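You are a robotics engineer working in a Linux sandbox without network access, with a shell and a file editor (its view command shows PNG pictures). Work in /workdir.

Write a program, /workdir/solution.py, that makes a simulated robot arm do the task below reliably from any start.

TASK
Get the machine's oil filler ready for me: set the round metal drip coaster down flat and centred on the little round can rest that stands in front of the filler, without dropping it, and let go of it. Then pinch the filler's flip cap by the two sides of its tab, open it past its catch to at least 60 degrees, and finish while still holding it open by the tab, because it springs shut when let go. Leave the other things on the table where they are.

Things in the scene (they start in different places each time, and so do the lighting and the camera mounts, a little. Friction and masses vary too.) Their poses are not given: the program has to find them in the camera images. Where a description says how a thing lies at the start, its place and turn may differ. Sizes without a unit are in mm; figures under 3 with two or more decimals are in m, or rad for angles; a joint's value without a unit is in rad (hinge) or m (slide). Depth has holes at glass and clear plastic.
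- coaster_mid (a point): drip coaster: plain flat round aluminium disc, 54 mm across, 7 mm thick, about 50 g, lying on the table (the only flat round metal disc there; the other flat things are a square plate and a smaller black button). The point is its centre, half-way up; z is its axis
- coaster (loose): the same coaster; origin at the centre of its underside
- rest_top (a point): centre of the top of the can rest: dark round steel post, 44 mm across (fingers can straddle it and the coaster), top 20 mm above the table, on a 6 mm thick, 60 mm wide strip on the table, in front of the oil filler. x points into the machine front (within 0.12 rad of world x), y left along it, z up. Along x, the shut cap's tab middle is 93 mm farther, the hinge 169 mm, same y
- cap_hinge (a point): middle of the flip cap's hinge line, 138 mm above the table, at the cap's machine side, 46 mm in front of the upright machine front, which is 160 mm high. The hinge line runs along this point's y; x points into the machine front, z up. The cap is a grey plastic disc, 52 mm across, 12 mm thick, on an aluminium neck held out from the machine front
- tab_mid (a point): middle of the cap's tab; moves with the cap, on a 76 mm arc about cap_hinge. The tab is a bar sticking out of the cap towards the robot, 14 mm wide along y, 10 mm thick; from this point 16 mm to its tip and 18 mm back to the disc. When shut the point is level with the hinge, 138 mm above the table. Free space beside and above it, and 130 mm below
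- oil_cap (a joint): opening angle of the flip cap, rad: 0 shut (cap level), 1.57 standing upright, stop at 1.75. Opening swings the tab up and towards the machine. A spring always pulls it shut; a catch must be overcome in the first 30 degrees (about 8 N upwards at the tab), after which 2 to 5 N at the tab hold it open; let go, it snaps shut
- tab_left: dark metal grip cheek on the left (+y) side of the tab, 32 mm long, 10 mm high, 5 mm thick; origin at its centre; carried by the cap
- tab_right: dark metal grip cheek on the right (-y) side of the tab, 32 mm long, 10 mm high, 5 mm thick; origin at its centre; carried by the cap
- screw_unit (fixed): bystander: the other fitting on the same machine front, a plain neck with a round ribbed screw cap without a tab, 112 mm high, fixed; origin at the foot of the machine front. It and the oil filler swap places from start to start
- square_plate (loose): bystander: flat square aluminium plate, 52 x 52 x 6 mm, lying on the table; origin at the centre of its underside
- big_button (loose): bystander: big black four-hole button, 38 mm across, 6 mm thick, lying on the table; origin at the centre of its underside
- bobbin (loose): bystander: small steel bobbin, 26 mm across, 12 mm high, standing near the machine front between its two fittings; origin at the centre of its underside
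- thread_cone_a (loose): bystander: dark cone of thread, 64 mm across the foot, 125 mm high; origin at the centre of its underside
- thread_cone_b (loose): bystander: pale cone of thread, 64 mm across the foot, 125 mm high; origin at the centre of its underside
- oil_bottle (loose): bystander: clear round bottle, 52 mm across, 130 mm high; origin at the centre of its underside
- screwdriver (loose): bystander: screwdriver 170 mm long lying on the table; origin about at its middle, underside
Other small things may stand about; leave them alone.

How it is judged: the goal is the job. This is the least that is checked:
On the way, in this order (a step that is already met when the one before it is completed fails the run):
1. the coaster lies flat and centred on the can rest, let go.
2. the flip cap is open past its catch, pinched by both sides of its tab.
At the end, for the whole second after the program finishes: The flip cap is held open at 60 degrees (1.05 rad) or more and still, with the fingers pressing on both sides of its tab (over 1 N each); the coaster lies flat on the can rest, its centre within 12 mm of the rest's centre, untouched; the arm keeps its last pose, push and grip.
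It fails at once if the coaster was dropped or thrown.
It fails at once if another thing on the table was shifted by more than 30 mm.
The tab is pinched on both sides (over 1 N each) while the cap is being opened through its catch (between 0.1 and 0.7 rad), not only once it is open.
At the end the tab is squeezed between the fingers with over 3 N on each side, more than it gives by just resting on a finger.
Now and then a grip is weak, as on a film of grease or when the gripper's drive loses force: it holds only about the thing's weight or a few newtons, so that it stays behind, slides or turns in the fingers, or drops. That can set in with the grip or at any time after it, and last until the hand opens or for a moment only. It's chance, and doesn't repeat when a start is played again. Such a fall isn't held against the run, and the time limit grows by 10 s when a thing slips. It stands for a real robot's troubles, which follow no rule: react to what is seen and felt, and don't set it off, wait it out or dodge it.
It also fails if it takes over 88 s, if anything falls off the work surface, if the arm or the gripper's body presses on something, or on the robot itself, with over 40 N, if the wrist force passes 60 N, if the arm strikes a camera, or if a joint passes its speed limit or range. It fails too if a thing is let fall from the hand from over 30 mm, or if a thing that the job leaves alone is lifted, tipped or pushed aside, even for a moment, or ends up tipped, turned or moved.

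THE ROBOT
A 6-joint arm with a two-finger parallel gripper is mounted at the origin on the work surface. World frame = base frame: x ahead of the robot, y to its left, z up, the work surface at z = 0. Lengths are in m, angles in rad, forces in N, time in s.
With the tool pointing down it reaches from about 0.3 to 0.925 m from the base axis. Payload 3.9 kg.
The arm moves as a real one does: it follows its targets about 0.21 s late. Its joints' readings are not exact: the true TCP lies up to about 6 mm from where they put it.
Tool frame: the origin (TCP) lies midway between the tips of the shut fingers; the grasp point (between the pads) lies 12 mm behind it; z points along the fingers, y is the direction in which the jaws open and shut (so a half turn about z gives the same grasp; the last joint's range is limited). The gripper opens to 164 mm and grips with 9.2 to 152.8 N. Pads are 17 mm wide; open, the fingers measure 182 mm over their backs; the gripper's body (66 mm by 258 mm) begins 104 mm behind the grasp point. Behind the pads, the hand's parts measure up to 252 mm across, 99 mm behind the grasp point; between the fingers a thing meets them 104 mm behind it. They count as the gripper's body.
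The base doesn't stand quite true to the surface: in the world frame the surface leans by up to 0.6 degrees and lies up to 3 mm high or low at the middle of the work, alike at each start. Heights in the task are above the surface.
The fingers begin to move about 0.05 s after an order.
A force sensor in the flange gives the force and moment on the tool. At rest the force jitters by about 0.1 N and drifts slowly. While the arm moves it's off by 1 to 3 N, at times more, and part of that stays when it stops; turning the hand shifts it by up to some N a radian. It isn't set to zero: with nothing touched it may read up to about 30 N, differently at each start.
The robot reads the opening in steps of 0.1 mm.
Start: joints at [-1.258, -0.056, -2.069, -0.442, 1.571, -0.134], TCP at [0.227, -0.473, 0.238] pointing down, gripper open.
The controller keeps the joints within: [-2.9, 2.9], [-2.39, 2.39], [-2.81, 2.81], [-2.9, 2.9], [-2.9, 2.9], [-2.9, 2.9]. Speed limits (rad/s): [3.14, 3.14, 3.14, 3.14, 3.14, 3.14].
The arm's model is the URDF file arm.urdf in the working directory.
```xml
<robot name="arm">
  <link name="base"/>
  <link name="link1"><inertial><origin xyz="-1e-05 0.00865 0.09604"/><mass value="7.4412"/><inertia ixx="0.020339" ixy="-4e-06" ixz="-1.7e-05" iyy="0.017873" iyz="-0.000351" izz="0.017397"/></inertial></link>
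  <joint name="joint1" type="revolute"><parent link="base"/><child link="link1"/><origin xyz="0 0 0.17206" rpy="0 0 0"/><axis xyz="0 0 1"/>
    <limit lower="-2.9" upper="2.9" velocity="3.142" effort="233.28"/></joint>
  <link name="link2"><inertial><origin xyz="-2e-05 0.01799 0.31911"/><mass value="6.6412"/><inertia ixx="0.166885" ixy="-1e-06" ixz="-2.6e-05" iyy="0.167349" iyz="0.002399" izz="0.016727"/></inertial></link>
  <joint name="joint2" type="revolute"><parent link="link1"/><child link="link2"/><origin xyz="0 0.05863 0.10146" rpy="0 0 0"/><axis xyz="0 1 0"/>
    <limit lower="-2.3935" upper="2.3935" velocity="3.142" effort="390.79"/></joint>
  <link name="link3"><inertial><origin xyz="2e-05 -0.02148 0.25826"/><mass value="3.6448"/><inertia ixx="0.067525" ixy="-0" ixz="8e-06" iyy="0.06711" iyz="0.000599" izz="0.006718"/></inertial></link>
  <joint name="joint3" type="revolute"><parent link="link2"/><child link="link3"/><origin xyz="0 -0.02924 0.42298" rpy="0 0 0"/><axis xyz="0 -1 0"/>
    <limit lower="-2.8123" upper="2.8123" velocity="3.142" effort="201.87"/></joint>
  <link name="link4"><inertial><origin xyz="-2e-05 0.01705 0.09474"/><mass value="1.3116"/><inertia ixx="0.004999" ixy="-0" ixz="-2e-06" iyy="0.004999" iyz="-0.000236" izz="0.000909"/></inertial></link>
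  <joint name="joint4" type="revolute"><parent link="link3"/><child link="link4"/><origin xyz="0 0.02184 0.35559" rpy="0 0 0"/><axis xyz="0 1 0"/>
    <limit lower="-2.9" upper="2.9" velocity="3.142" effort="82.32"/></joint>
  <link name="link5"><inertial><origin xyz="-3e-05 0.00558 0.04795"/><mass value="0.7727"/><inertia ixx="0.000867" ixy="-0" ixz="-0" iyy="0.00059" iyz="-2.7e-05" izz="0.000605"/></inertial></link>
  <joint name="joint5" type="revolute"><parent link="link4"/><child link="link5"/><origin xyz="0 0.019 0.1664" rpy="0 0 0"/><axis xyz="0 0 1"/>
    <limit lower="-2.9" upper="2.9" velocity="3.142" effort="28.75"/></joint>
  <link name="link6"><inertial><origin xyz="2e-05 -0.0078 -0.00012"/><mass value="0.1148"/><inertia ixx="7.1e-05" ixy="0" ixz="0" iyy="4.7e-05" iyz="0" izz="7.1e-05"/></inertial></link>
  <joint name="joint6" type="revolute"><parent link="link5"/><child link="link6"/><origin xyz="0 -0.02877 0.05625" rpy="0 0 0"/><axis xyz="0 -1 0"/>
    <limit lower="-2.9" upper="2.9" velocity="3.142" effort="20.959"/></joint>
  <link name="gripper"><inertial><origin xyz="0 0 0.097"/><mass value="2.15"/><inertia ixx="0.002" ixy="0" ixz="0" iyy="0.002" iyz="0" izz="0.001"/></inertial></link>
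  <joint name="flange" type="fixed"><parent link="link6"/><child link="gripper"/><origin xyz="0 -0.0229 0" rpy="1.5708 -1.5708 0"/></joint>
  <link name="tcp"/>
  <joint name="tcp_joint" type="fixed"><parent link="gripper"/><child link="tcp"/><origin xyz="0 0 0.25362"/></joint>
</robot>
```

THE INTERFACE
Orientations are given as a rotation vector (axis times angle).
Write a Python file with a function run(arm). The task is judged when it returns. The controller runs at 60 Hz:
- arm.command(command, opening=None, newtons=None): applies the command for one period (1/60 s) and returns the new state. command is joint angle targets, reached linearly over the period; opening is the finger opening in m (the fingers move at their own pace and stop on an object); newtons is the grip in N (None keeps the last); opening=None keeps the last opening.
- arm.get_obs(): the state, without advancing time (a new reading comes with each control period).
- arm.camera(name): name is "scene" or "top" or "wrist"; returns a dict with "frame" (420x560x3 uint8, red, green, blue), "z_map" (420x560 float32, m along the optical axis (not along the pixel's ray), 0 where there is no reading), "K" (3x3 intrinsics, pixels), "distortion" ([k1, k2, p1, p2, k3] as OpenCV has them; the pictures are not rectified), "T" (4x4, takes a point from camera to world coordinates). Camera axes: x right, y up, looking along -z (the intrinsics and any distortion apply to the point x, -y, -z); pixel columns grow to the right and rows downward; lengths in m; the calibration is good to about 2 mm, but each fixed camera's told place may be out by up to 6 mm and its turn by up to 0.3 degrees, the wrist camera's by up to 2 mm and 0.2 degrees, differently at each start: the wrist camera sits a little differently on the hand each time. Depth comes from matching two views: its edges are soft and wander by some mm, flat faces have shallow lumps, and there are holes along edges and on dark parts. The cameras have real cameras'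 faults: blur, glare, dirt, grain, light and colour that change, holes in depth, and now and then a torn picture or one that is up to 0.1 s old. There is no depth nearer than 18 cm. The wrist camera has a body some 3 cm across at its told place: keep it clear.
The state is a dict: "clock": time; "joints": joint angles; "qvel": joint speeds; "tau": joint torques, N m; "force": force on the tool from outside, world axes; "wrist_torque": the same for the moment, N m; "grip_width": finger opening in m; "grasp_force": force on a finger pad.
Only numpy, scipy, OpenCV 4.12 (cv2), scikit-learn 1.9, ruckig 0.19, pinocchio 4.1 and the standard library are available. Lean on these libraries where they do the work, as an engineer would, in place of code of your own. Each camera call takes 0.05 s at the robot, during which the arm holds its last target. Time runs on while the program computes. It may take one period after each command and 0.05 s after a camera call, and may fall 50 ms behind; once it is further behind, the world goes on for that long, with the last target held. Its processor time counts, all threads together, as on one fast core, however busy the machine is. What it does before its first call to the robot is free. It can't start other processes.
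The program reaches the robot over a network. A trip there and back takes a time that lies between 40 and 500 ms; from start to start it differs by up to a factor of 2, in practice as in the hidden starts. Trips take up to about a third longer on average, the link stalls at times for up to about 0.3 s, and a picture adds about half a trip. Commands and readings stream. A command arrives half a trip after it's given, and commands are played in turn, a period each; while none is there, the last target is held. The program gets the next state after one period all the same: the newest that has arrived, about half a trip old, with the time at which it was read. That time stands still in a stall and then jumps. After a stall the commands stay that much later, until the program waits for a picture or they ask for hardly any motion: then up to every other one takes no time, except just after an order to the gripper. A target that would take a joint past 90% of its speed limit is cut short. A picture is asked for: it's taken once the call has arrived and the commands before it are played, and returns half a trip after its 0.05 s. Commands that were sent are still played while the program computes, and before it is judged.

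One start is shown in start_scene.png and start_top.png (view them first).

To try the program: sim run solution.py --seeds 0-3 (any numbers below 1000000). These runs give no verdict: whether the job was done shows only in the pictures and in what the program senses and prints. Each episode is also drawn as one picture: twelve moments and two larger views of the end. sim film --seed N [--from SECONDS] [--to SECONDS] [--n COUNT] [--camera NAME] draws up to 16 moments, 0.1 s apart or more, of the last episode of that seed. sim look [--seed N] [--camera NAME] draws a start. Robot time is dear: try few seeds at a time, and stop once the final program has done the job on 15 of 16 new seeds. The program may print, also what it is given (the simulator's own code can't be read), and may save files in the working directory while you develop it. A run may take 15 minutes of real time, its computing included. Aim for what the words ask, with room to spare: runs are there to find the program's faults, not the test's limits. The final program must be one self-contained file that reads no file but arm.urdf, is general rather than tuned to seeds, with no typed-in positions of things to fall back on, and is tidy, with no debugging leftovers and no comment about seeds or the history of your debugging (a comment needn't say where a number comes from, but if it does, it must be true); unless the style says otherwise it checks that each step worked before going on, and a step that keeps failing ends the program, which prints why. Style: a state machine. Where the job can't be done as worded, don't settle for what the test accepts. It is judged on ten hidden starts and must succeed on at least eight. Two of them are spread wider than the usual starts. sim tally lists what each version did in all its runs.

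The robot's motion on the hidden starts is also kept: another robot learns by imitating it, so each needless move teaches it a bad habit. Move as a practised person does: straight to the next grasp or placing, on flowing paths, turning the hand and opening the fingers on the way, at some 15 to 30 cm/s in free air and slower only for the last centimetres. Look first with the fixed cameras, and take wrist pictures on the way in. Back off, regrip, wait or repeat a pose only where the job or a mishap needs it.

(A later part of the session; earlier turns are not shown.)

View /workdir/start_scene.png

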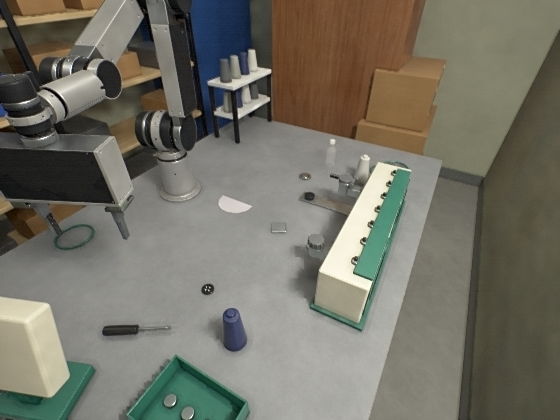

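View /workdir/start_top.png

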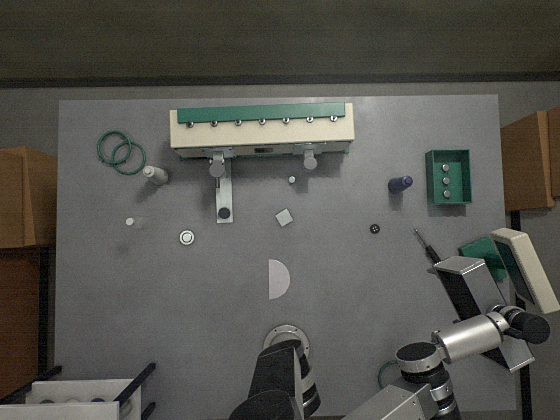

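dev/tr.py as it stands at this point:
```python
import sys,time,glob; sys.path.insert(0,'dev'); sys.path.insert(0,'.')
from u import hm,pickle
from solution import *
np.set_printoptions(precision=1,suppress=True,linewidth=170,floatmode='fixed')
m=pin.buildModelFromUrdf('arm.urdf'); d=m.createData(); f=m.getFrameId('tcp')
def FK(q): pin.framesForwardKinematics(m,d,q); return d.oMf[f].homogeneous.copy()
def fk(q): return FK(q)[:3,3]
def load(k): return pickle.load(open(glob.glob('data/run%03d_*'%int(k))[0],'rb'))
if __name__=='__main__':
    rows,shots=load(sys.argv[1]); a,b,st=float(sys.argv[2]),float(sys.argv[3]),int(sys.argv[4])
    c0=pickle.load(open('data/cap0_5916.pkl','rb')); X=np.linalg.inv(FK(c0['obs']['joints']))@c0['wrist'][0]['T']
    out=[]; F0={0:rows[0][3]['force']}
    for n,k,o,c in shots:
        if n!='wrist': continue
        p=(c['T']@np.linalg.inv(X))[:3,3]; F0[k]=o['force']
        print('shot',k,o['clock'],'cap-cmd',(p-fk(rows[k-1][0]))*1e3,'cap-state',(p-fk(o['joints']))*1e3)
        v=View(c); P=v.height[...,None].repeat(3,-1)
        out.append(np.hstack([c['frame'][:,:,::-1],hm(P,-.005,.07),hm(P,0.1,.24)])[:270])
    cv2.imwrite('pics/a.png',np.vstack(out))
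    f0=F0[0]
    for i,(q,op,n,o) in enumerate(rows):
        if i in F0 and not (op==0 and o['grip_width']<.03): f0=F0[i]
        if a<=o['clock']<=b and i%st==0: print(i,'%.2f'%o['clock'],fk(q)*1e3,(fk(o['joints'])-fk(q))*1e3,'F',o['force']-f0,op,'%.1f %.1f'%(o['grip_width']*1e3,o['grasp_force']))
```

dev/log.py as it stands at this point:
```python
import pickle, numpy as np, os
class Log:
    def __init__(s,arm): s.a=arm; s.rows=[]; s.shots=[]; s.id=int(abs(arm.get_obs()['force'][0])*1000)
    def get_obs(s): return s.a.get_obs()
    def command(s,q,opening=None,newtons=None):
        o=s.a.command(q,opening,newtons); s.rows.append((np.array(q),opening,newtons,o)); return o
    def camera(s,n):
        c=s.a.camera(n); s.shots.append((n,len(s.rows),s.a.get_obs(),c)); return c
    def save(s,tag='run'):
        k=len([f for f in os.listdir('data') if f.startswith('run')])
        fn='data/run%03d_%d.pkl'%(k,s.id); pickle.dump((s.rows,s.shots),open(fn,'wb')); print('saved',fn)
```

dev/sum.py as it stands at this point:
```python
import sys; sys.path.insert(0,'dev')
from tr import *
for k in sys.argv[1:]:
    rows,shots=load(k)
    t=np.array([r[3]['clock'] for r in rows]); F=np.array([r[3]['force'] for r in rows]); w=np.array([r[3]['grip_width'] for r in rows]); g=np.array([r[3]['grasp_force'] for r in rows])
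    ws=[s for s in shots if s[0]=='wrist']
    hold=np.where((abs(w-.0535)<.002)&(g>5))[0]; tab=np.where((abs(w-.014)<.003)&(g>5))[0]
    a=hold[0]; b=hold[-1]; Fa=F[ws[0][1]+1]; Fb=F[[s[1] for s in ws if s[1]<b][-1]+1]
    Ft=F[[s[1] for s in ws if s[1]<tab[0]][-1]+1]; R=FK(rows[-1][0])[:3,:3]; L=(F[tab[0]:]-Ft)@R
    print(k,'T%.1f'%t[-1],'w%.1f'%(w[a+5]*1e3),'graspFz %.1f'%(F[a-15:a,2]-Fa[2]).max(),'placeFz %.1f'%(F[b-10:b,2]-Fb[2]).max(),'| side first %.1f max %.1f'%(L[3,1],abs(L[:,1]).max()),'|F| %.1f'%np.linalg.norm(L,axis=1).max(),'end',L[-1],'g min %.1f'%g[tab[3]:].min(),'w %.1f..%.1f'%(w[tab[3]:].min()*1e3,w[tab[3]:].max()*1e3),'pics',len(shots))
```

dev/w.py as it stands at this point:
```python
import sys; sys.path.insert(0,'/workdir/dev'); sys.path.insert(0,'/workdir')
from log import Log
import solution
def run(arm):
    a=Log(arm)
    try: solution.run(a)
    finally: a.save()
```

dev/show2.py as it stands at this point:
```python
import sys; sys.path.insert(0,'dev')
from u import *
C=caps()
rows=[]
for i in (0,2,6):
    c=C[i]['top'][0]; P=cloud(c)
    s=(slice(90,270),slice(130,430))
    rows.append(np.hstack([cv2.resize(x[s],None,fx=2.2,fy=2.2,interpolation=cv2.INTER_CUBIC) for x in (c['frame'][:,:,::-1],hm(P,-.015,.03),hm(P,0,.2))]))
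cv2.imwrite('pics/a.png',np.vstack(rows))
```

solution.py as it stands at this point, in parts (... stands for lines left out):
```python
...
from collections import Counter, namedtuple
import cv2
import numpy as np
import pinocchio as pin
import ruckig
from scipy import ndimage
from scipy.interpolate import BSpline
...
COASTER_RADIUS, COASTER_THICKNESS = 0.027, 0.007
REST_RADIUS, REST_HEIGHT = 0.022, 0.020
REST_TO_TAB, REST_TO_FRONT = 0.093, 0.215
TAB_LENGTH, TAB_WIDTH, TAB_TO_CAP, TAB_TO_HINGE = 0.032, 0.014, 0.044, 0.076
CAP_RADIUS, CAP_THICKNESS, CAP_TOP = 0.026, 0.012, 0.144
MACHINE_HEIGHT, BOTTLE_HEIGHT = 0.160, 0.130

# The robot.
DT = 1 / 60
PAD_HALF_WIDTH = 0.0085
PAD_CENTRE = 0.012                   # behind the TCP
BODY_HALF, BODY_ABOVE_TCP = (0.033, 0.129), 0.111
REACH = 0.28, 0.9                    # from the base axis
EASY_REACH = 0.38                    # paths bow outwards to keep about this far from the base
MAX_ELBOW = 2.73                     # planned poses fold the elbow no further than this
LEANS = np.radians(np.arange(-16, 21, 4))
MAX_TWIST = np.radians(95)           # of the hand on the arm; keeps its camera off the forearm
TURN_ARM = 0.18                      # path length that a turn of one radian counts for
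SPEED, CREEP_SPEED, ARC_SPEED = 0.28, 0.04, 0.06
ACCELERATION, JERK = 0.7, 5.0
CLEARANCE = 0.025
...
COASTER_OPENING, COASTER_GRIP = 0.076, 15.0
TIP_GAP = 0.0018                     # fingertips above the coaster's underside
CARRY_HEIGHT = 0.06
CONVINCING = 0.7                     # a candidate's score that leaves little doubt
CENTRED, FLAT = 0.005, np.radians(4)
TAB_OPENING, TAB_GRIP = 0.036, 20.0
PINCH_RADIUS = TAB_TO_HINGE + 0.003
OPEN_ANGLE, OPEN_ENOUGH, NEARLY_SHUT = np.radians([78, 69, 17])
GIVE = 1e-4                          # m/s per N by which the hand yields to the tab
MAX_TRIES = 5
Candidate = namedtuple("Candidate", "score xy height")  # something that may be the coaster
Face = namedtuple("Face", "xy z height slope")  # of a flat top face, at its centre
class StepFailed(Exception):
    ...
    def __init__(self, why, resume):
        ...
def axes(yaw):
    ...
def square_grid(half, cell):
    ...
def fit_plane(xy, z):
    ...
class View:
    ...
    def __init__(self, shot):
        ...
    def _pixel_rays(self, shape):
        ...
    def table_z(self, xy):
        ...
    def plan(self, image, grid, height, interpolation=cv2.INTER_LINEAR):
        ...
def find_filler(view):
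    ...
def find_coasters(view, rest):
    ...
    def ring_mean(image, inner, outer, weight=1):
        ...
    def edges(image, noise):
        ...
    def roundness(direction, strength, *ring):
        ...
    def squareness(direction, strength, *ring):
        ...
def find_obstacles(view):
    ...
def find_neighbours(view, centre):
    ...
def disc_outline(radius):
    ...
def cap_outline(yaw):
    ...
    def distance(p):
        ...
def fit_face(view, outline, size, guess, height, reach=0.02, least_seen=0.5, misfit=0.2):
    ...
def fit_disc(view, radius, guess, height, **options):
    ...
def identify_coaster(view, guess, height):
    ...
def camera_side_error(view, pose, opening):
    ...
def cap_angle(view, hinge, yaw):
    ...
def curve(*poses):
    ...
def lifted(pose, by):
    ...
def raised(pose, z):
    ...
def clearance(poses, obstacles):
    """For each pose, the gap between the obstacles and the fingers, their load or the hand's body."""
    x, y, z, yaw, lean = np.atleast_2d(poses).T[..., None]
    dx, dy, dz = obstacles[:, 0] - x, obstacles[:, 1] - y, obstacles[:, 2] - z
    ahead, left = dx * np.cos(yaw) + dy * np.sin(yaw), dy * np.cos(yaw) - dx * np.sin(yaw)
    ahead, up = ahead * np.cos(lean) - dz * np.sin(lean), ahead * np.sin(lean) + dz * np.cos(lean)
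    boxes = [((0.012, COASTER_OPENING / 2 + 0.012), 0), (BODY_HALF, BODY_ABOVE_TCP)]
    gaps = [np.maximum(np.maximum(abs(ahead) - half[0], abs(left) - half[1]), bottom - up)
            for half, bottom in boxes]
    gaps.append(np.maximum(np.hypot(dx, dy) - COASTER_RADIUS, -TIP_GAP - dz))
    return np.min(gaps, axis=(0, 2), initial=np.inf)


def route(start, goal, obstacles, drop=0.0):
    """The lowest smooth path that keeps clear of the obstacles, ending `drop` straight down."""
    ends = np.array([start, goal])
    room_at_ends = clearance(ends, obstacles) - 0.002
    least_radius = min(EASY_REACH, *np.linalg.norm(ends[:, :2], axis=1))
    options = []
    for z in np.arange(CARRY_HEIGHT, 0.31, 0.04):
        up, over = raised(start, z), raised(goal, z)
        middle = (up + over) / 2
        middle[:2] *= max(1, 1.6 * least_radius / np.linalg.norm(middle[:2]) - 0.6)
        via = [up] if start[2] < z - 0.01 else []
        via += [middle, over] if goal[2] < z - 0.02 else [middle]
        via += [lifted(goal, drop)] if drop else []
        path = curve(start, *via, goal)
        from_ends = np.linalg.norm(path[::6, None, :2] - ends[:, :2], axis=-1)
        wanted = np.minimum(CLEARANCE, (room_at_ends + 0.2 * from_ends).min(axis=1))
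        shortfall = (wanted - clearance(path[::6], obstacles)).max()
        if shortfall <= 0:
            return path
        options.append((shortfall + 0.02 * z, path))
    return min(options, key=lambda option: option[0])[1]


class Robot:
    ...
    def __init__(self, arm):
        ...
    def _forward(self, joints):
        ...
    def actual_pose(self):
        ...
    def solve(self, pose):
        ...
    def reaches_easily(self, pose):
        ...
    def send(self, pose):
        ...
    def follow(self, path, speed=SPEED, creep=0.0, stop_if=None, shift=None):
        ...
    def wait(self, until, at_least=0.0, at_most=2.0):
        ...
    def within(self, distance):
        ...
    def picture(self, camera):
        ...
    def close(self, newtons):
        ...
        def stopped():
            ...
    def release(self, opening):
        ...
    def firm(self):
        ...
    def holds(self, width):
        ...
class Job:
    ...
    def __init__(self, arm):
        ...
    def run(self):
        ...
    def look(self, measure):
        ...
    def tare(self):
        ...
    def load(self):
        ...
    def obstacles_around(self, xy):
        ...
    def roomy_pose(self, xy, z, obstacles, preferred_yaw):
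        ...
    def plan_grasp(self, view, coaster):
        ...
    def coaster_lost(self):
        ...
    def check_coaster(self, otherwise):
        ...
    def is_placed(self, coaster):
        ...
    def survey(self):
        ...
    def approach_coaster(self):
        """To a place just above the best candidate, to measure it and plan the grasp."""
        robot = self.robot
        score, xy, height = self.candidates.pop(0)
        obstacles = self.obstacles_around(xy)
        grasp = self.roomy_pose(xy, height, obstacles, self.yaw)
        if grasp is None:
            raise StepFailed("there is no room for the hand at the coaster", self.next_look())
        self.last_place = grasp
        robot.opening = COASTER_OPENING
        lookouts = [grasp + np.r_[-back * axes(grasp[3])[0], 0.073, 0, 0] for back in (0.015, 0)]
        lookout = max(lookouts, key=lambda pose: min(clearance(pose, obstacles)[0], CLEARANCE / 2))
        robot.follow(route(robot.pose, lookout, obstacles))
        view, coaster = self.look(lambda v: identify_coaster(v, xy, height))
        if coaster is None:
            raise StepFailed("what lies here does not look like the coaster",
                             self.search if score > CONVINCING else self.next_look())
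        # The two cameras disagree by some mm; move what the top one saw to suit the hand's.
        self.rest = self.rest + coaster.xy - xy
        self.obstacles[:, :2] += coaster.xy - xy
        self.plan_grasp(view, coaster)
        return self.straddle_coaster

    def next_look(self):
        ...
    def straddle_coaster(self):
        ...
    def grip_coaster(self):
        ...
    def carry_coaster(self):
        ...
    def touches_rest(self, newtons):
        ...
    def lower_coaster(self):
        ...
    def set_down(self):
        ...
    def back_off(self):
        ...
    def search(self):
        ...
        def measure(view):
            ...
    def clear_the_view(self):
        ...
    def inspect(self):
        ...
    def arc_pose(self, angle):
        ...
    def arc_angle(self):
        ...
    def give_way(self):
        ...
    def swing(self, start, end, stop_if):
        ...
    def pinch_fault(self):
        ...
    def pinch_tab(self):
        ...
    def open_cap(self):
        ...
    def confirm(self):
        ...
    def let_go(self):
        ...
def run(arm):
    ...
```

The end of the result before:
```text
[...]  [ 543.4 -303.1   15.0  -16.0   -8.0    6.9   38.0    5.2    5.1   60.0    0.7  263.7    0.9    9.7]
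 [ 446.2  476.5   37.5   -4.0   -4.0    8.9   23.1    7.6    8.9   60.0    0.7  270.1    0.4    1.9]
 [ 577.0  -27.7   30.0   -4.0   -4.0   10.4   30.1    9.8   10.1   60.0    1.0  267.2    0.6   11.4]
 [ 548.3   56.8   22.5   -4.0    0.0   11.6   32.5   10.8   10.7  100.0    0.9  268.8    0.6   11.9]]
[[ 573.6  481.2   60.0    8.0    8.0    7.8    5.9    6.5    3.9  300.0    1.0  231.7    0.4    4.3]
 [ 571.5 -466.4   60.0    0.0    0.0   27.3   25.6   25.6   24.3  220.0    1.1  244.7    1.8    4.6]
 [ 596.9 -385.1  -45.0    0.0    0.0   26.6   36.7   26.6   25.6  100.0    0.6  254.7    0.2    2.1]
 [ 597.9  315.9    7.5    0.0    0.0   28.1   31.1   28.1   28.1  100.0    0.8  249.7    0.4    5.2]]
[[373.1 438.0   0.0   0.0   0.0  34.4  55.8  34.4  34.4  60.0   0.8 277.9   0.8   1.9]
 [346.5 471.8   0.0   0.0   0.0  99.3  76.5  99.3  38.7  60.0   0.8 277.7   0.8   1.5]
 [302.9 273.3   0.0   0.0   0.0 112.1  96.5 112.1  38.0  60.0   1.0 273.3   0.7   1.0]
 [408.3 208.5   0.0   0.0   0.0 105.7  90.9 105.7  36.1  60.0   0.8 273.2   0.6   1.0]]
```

```bash
cd /workdir; python - <<'E'
import sys; sys.path.insert(0,'dev')
from tr import *
c=pickle.load(open('data/hard143.pkl','rb')); v=View(c['top'][0]); rest,yaw=find_filler(v); ob=find_obstacles(v); xy=find_coasters(v,rest)[0].xy
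ob=ob[(np.linalg.norm(ob[:,:2]-xy,axis=1)>.039)|(ob[:,2]>.04)]
L=(ob[:,:2]-xy)@axes(yaw).T; k=(ob[:,2]>.1)&(ob[:,2]<.125)&(L[:,0]<.07)&(abs(L[:,1])<.1); print(yaw,L[k].min(0)*1e3,L[k].max(0)*1e3,np.percentile(ob[k,2],[10,50,90,100])*1e3,'front',np.percentile(L[(ob[:,2]>.15)&(abs(L[:,1])<.1),0],2))
ys=np.arange(-45,61,7.5); print(ys)
for l in range(-28,9,4):
    print(l,(1e3*clearance(np.array([[*xy,.0018+.0085*abs(np.sin(np.radians(l))),yaw+np.radians(y),np.radians(l)] for y in ys]),ob)).round())
E
```

```text
0.03546138107776642 [ 2.8 21.6] [43.7 59.2] [106.4 111.8 114.0 114.6] front 0.08434604173320309
[-45.0 -37.5 -30.0 -22.5 -15.0  -7.5   0.0   7.5  15.0  22.5  30.0  37.5  45.0  52.5  60.0]
-28 [-9.0 -4.0 -4.0 -8.0 -7.0 -5.0 -2.0 -2.0 -2.0 -2.0 -2.0 -2.0 -2.0 -2.0 -9.0]
-24 [-10.0  -6.0  -3.0  -7.0  -7.0  -6.0  -2.0  -2.0  -2.0  -2.0  -2.0  -2.0  -2.0  -5.0 -11.0]
-20 [-11.0  -9.0  -5.0  -6.0  -7.0  -6.0  -2.0  -2.0  -2.0  -2.0  -2.0  -2.0  -2.0  -5.0 -12.0]
-16 [-11.0 -10.0 -10.0  -6.0  -7.0  -6.0  -3.0  -2.0  -2.0  -2.0  -2.0  -2.0  -3.0  -9.0 -17.0]
-12 [-12.0 -12.0  -9.0 -10.0  -7.0  -6.0  -5.0  -2.0  -2.0  -2.0  -2.0  -2.0  -6.0 -13.0 -19.0]
-8 [-15.0 -12.0 -10.0 -11.0 -10.0  -6.0  -6.0  -2.0  -2.0  -2.0  -2.0  -3.0  -9.0 -15.0 -21.0]
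-4 [-19.0 -12.0 -10.0 -11.0 -11.0 -10.0  -6.0  -2.0  -2.0  -2.0  -2.0  -9.0 -14.0 -20.0 -25.0]
0 [-22.0 -18.0 -11.0 -12.0 -11.0 -11.0 -10.0  -5.0  -2.0  -2.0  -5.0 -12.0 -19.0 -25.0 -31.0]
4 [-28.0 -21.0 -16.0 -12.0 -11.0 -12.0 -12.0 -11.0  -6.0  -3.0 -11.0 -18.0 -23.0 -28.0 -32.0]
8 [-32.0 -26.0 -21.0 -15.0 -11.0 -11.0 -12.0 -12.0 -12.0 -10.0 -18.0 -24.0 -28.0 -32.0 -32.0]
```

```bash
cd /workdir; python - <<'E'
s=open('solution.py').read()
def rep(a,b,n=1):
    global s
    assert s.count(a)==n,(a,s.count(a))
    s=s.replace(a,b)
rep('''    gaps.append(np.maximum(np.hypot(dx, dy) - COASTER_RADIUS, -TIP_GAP - dz))
''','')
rep("the gap between the obstacles and the fingers, their load or the hand's body.","the gap between the obstacles and the open fingers or the hand's body.")
rep('''    least_radius = min(EASY_REACH, *np.linalg.norm(ends[:, :2], axis=1))
''','')
rep('''        middle[:2] *= max(1, 1.6 * least_radius / np.linalg.norm(middle[:2]) - 0.6)
''','')
rep("        path = curve(start, *via, goal)\n","        path = bowed(curve(start, *via, goal))\n")
rep('''def route(''','''def bowed(path):
    """The path bent outwards, towards an arc round the base, as far as keeps it in easy reach."""
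    xy = path[:, :2]
    radius = np.linalg.norm(xy, axis=1)
    lack = min(EASY_REACH, radius[0], radius[-1]) - radius
    if lack.max() < 0.002:
        return path
    progress = np.linalg.norm(xy - xy[0], axis=1) / np.linalg.norm(xy[-1] - xy[0])
    to_arc = radius[0] + progress * (radius[-1] - radius[0]) - radius
    share = (lack / np.maximum(to_arc, 0.002)).max()
    return np.c_[xy * (1 + share * to_arc / radius)[:, None], path[:, 2:]]


def route(''')
rep("EASY_REACH = 0.38 ","EASY_REACH = 0.37 ")
rep('''        middle = (up + over) / 2
''','''        middle = (up + over) / 2
''')
open('solution.py','w').write(s)
E
python dev/t7.py 1
```

```text
    x y turn lean lean2 room c0 c1 c2 ztop qd q3 q6 ms
104 [392.0 322.0   0.0   0.0   0.0  67.0  67.0  67.0  37.0  60.0   0.8 258.6   0.7   1.3]
106 [ 502.0 -396.0    0.0    0.0    0.0   31.2   60.5   31.2   31.2   60.0    0.6  247.9    0.8    1.6]
110 [556.0  66.0  22.5   0.0   0.0  26.7  49.1  26.7  26.7  60.0   1.0 251.7   0.4   4.9]
111 [540.0  98.0  30.0   0.0   0.0  27.8  46.6  27.8  27.8  60.0   1.1 255.7   0.5   3.9]
115 [ 586.0 -390.0  -22.5    0.0    0.0   28.0   55.4   28.0   28.0   60.0    0.7  246.4    0.6    1.8]
118 [362.0 456.0   0.0   0.0   0.0  59.0  64.0  59.0  39.4  60.0   0.7 268.2   0.9   1.4]
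119 [ 448.0 -424.0    0.0    0.0    0.0   36.2   52.7   36.0   34.5   60.0    0.7  264.4    0.8    1.7]
126 [ 544.0 -444.0    0.0    0.0    0.0   31.7   52.3   31.7   31.7   60.0    0.6  262.8    0.9    2.4]
131 [428.0 362.0  30.0   0.0   0.0  36.1  55.8  36.1  35.8  60.0   0.7 256.6   0.4   1.7]
133 [568.0  74.0   0.0   0.0   0.0  25.3  61.3  25.3  25.3  60.0   0.6 244.9   0.5   4.4]
135 [522.0 108.0  37.5   0.0   0.0  22.6  34.4  22.6  22.6  60.0   1.2 262.4   0.7   4.3]
139 [ 588.0 -358.0    0.0    0.0    0.0   17.1   40.5   17.1   16.4  100.0    0.8  247.4    0.6    3.0]
140 [518.0 406.0  90.0   0.0   0.0  24.9  32.7  24.9  24.9 100.0   1.1 257.7   1.0   2.3]
143 [532.0 114.0  22.5 -12.0  -0.0  10.9  17.8   6.8   9.8  60.0   0.8 270.7   0.6   9.0]
144 [ 480.0 -352.0    0.0    0.0    0.0   43.2   59.5   43.2   30.4   60.0    0.7  269.9    0.7    2.0]
146 [508.0   4.0 -30.0   0.0   0.0  30.1  40.0  30.1  30.1  60.0   1.2 271.2   0.4   3.7]
0 [538.0 250.0   0.0   0.0   0.0  82.0  85.5  82.0  39.6  60.0   0.7 252.1   0.4   1.2]
1 [ 504.0 -272.0    0.0    0.0    0.0   35.0   63.9   35.0   35.0   60.0    0.7  259.8    0.7    1.6]
2 [506.0  -2.0   0.0   0.0   0.0  34.4  58.8  34.4  34.4  60.0   0.7 261.5   0.5   2.9]
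3 [474.0 -92.0   0.0   0.0   0.0  25.9  43.5  25.9  25.9  60.0   0.8 257.4   0.7   2.2]
4 [458.0 418.0  45.0   0.0   0.0  29.8  55.8  29.8  29.8  60.0   0.7 259.3   0.4   1.7]
5 [ 368.0 -242.0    0.0    0.0    0.0  156.5  151.6  156.5   36.0   60.0    0.9  267.8    0.7    1.1]
6 [ 410.0 -128.0    0.0    0.0    0.0  138.9  124.1  138.9   40.3   60.0    0.9  264.2    0.5    1.0]
7 [ 454.0 -106.0    0.0    0.0    0.0   30.8   53.3   30.8   27.0   60.0    1.0  253.7    0.5    1.4]
192
[ 282.1 -493.6 -105.0  -16.0   -8.0   -1.8    3.4   -1.8   -1.8   60.0    0.6  231.8    0.2    0.8]
[600.9 495.3  75.0  16.0  16.0 179.7 165.4 179.7  42.8 300.0   1.5 274.2   1.8  50.6]
[[ 535.0 -336.1   45.0    0.0    0.0   -1.8   26.5   -1.8   -1.8   60.0    0.9  254.6    1.4    7.8]
 [ 573.6  481.2   67.5    8.0    8.0   11.2    3.4    3.4    5.1  300.0    1.0  231.8    0.6    1.6]
 [ 543.4 -303.1   15.0  -16.0   -8.0    6.9   38.0    5.2    5.1   60.0    0.7  263.7    0.9    9.1]
 [ 577.0  -27.7   30.0   -4.0   -4.0   10.4   30.1    9.8   10.1   60.0    1.0  267.2    0.6    7.4]
 [ 422.7  487.7    7.5   -8.0   -8.0   12.5   38.2    9.9   10.1  100.0    0.8  260.5    0.7    1.8]
 [ 548.3   56.8   22.5   -4.0    0.0   11.6   32.5   10.8   10.7  100.0    0.9  268.8    0.6    8.8]
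 [ 559.7  -84.6  -37.5   -8.0   -4.0   12.5   28.3   11.5   11.5   60.0    1.3  267.0    0.5    7.6]
 [ 554.2  -49.0   15.0   -4.0   -4.0   11.6   38.4   11.6   11.6   60.0    0.7  260.5    0.7   10.0]]
[[ 573.6  481.2   67.5    8.0    8.0   11.2    3.4    3.4    5.1  300.0    1.0  231.8    0.6    1.6]
 [ 571.5 -466.4   60.0    0.0    0.0   27.3   25.6   25.6   27.3  180.0    1.0  244.7    1.8    3.5]
 [ 596.9 -385.1  -45.0    0.0    0.0   26.6   36.7   26.6   25.6  100.0    0.6  254.7    0.2    1.7]
 [ 597.9  315.9    7.5    0.0    0.0   28.1   31.1   28.1   28.1  100.0    0.8  249.7    0.4    4.3]]
[[346.5 471.8   0.0   0.0   0.0  99.3  80.3  99.3  40.5  60.0   0.8 274.2   0.8   1.4]
 [373.1 438.0   0.0   0.0   0.0  34.4  55.8  34.4  34.0  60.0   0.8 274.2   0.8   1.7]
 [302.9 273.3   0.0   0.0   0.0 112.1  80.5 112.1  40.7  60.0   1.0 274.2   0.7   1.3]
 [328.9 248.9   0.0   0.0   0.0 106.0 104.2 106.0  39.2  60.0   1.0 274.2   0.6   1.0]]
```

```bash
cd /workdir; cat > dev/w.py <<'E'
import sys; sys.path.insert(0,'/workdir/dev'); sys.path.insert(0,'/workdir')
from log import Log
import solution
def run(arm):
    a=Log(arm)
    try: solution.run(a); a.camera('top')
    finally: a.save()
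E
for s in 143 118 119; do sim run dev/w.py --seeds $s-$s; done; python dev/sum.py 12 13 14
cat > dev/pic.py <<'E'
import sys; sys.path.insert(0,'dev')
from tr import *
out=[]
for k in sys.argv[1:]:
    rows,shots=load(k); w=[s for s in shots if s[0]=='wrist'][0][3]; v=View(w)
    a,b=[cv2.GaussianBlur(View(s[3]).grey,(0,0),.8) for s in (shots[0],shots[-1])]
    d=np.dstack([a,b*np.median(a)/np.median(b),b*np.median(a)/np.median(b)]).clip(0,255).astype(np.uint8)
    out.append(np.hstack([w['frame'][:270,:,::-1],hm(v.height[...,None].repeat(3,-1),-.005,.03)[:270],cv2.resize(d[110:290,90:480],(585,270),interpolation=cv2.INTER_CUBIC)]))
    q=[r for r in rows if r[3]['grasp_force']>5][0][0]; print(k,'grasp lean,yaw',np.degrees(pin.rpy.matrixToRpy(FK(q)[:3,:3])[1:]),'q3 %.2f'%max(abs(r[0][2]) for r in rows))
cv2.imwrite('pics/a.png',np.vstack(out))
E
python dev/pic.py 12 13 14
```

View /workdir/pics/a.png

```text
seed 143: ran (18.61 s, 0.32 s of it while the program computed)
  peaks (forces smoothed over 0.04 s; joint_speed as a share of its limit): {'wrist_N': 25.61, 'joint_speed': 0.31}
  printed:
    The coaster lies on the rest, 1.4 mm off centre.
    Done: holding the cap open at 77 degrees.
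    saved data/run012_5515.pkl
seed 143 drawn, picture: /workdir/pics/film_37_143.png
1 run
seed 118: ran (20.36 s, 0.27 s of it while the program computed)
  peaks (forces smoothed over 0.04 s; joint_speed as a share of its limit): {'wrist_N': 14.61, 'joint_speed': 0.28}
  printed:
    The coaster lies on the rest, 2.5 mm off centre.
    Done: holding the cap open at 78 degrees.
    saved data/run013_2889.pkl
seed 118 drawn, picture: /workdir/pics/film_38_118.png
1 run
seed 119: ran (19.04 s, 0.23 s of it while the program computed)
  peaks (forces smoothed over 0.04 s; joint_speed as a share of its limit): {'wrist_N': 20.49, 'joint_speed': 0.48}
  printed:
    The coaster lies on the rest, 1.6 mm off centre.
    Done: holding the cap open at 77 degrees.
    saved data/run014_5242.pkl
seed 119 drawn, picture: /workdir/pics/film_39_119.png
1 run
12 T16.5 w53.2 graspFz 1.5 placeFz 9.0 | side first 3.8 max 7.3 |F| 26.3 end [-5.6 -1.2 -0.1] g min 20.0 w 13.9..13.9 pics 6
13 T18.3 w53.3 graspFz 0.4 placeFz 8.9 | side first 0.8 max 3.3 |F| 15.2 end [-4.9 -1.7  0.3] g min 20.0 w 13.9..13.9 pics 6
14 T16.8 w53.1 graspFz 0.3 placeFz 8.3 | side first 1.5 max 4.8 |F| 21.4 end [-5.1  0.8 -0.1] g min 20.0 w 13.9..13.9 pics 6
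12 grasp lean,yaw [-12.0  24.5] q3 2.71
13 grasp lean,yaw [ 0.0 -3.8] q3 2.68
14 grasp lean,yaw [  0.0 -65.1] q3 2.64
```

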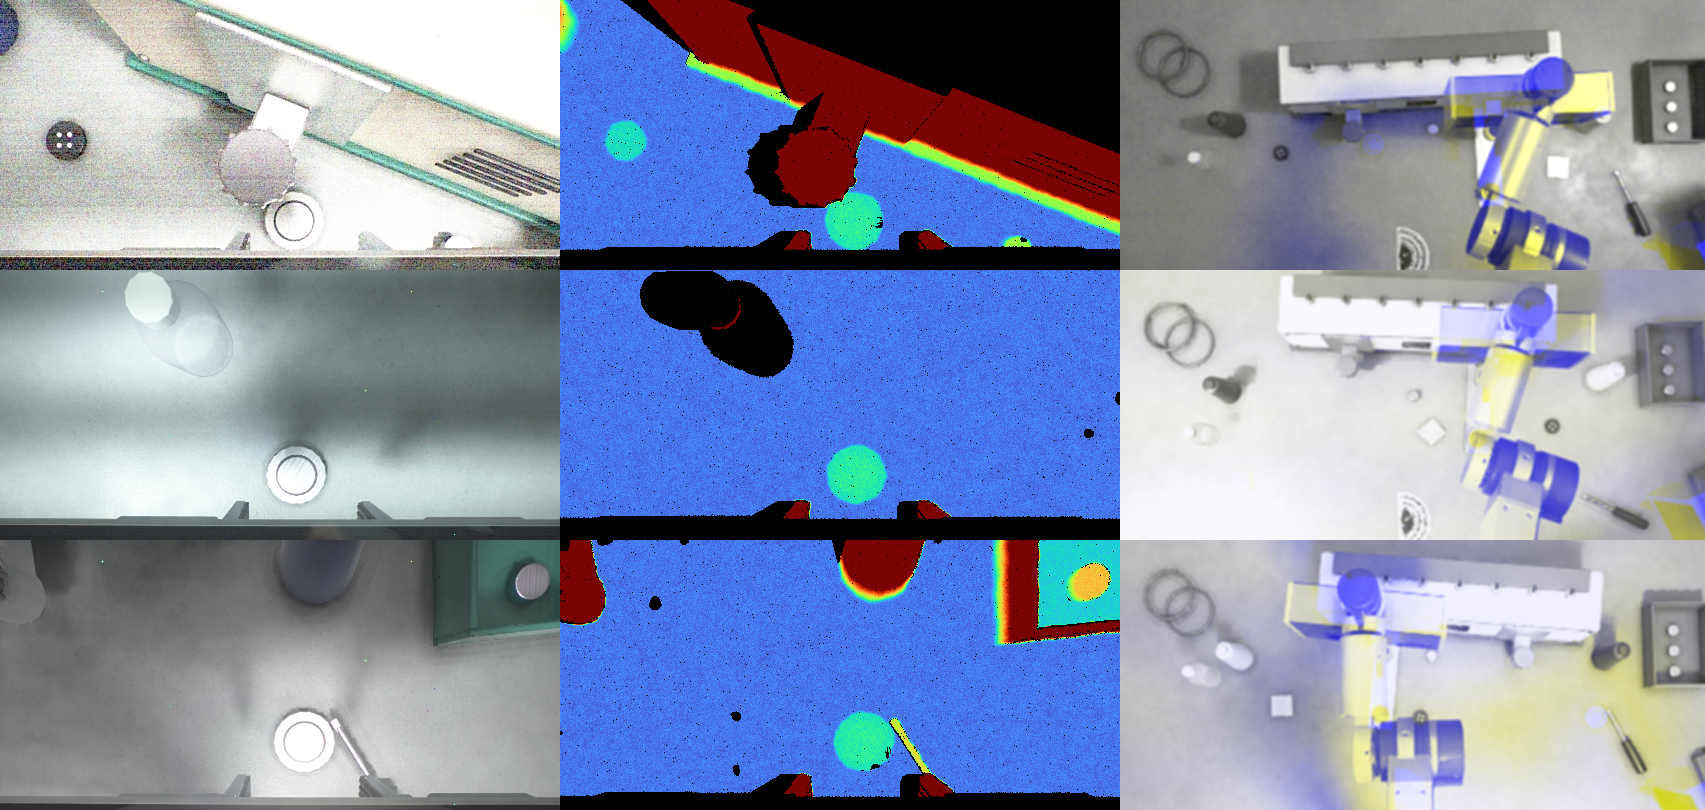

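```bash
cd /workdir; sed -i 's/for back in (0.015, 0)\]/for back in (0.03, 0.015, 0)]/' solution.py
python - <<'E'
s=open('/workdir/solution.py').read()
a='''        lookouts = [grasp + np.r_[-back * axes(grasp[3])[0], 0.073, 0, 0] for back in (0.03, 0.015, 0)]
        lookout = max(lookouts, key=lambda pose: min(clearance(pose, obstacles)[0], CLEARANCE / 2))
'''
assert a in s
s=s.replace(a,'''        # From a little behind the coaster, the camera sees the table all round it.
        lookouts = [grasp + np.r_[-back * axes(grasp[3])[0], 0.073, 0, 0] for back in (0.03, 0.015, 0)]
        lookout = max(filter(robot.reaches_easily, lookouts), default=lookouts[-1],
                      key=lambda pose: min(clearance(pose, obstacles)[0], CLEARANCE / 2))
''')
open('/workdir/solution.py','w').write(s)
E
cat > dev/near.py <<'E'
# development only: first moves the coaster close to the base, then runs the program
import sys; sys.path.insert(0,'/workdir/dev'); sys.path.insert(0,'/workdir')
from log import Log
import solution as S, numpy as np
def run(arm):
    L=S.LEANS; S.LEANS=np.radians([12.]); J=S.Job(arm); R=J.robot
    J.survey(); J.approach_coaster(); J.straddle_coaster(); J.grip_coaster(); S.LEANS=L
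    g=R.pose.copy(); g[:2]=.345,-.05; g[2]-=.0008
    R.follow(S.route(R.pose,g,J.obstacles,.02),creep=.012); R.wait(lambda:False,at_most=.6); R.release(.076)
    R.follow(S.route(R.pose,S.raised(R.pose,.2),J.obstacles)); R.wait(lambda:R.within(.001))
    R.follow(S.route(R.pose,J.home,J.obstacles)); R.wait(lambda:R.within(.0005))
    a=Log(arm)
    try: S.run(a); a.camera('top')
    finally: a.save()
E
sim run dev/near.py --seeds 6-6; for s in 140 146; do sim run dev/w.py --seeds $s-$s; done; python dev/sum.py 15 16 17; python dev/pic.py 15 16 17
```

View /workdir/pics/a.png

```text
seed 6: ran (30.5 s, 0.41 s of it while the program computed)
  peaks (forces smoothed over 0.04 s; joint_speed as a share of its limit): {'wrist_N': 15.77, 'joint_speed': 0.4}
  printed:
    The coaster lies on the rest, 1.1 mm off centre.
    Done: holding the cap open at 78 degrees.
    saved data/run015_5811.pkl
seed 6 drawn, picture: /workdir/pics/film_40_6.png
1 run
seed 140: ran (19.83 s, 0.31 s of it while the program computed)
  peaks (forces smoothed over 0.04 s; joint_speed as a share of its limit): {'wrist_N': 15.57, 'joint_speed': 0.34}
  printed:
    The coaster lies on the rest, 1.5 mm off centre.
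    Done: holding the cap open at 79 degrees.
    saved data/run016_8418.pkl
seed 140 drawn, picture: /workdir/pics/film_41_140.png
1 run
seed 146: ran (18.07 s, 0.35 s of it while the program computed)
  peaks (forces smoothed over 0.04 s; joint_speed as a share of its limit): {'wrist_N': 16.36, 'joint_speed': 0.32}
  printed:
    The coaster lies on the rest, 1.0 mm off centre.
    Done: holding the cap open at 77 degrees.
    saved data/run017_3518.pkl
seed 146 drawn, picture: /workdir/pics/film_42_146.png
1 run
15 T28.4 w52.9 graspFz 0.6 placeFz 7.4 | side first 4.9 max 12.0 |F| 17.3 end [-5.0  2.0  0.5] g min 20.0 w 13.9..13.9 pics 6
16 T17.9 w53.0 graspFz 0.5 placeFz 8.7 | side first 4.4 max 10.0 |F| 16.0 end [-4.8  2.2  1.9] g min 20.0 w 13.9..13.9 pics 6
17 T15.9 w53.2 graspFz 1.0 placeFz 2.3 | side first 0.7 max 4.3 |F| 17.3 end [-5.9 -1.5 -1.0] g min 20.0 w 13.9..13.9 pics 6
15 grasp lean,yaw [ 0.0 -1.8] q3 2.66
16 grasp lean,yaw [-0.0 86.4] q3 2.57
17 grasp lean,yaw [ -4.0 -17.1] q3 2.72
```

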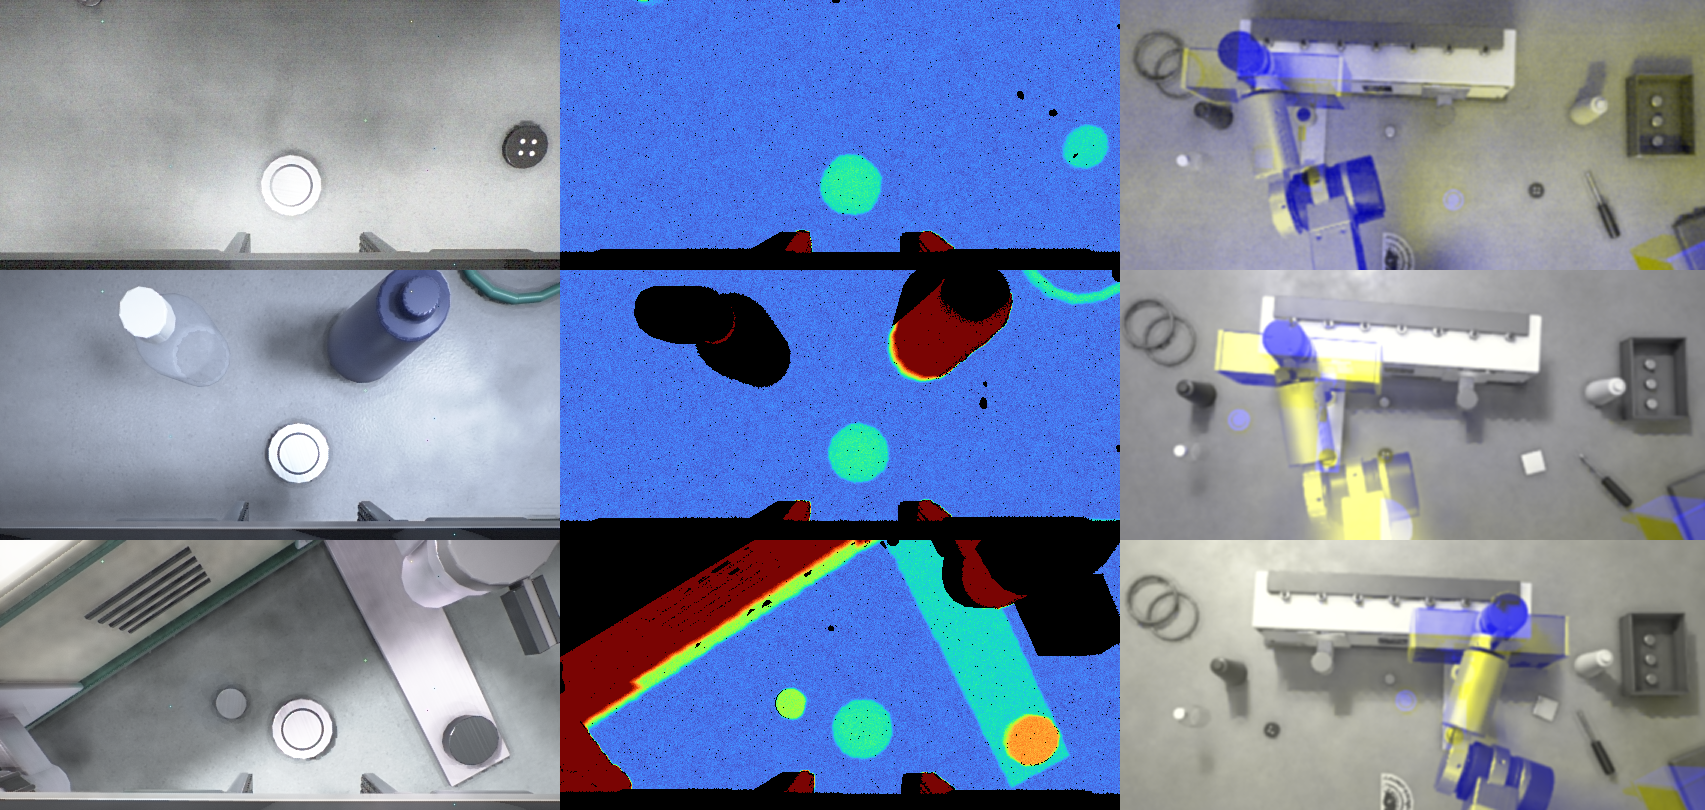

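```bash
cd /workdir; sim film --seed 6 --from 3 --to 9 --n 16 --camera wrist
```

```text
picture: /workdir/pics/part_0_6.png
```

View /workdir/pics/part_0_6.png

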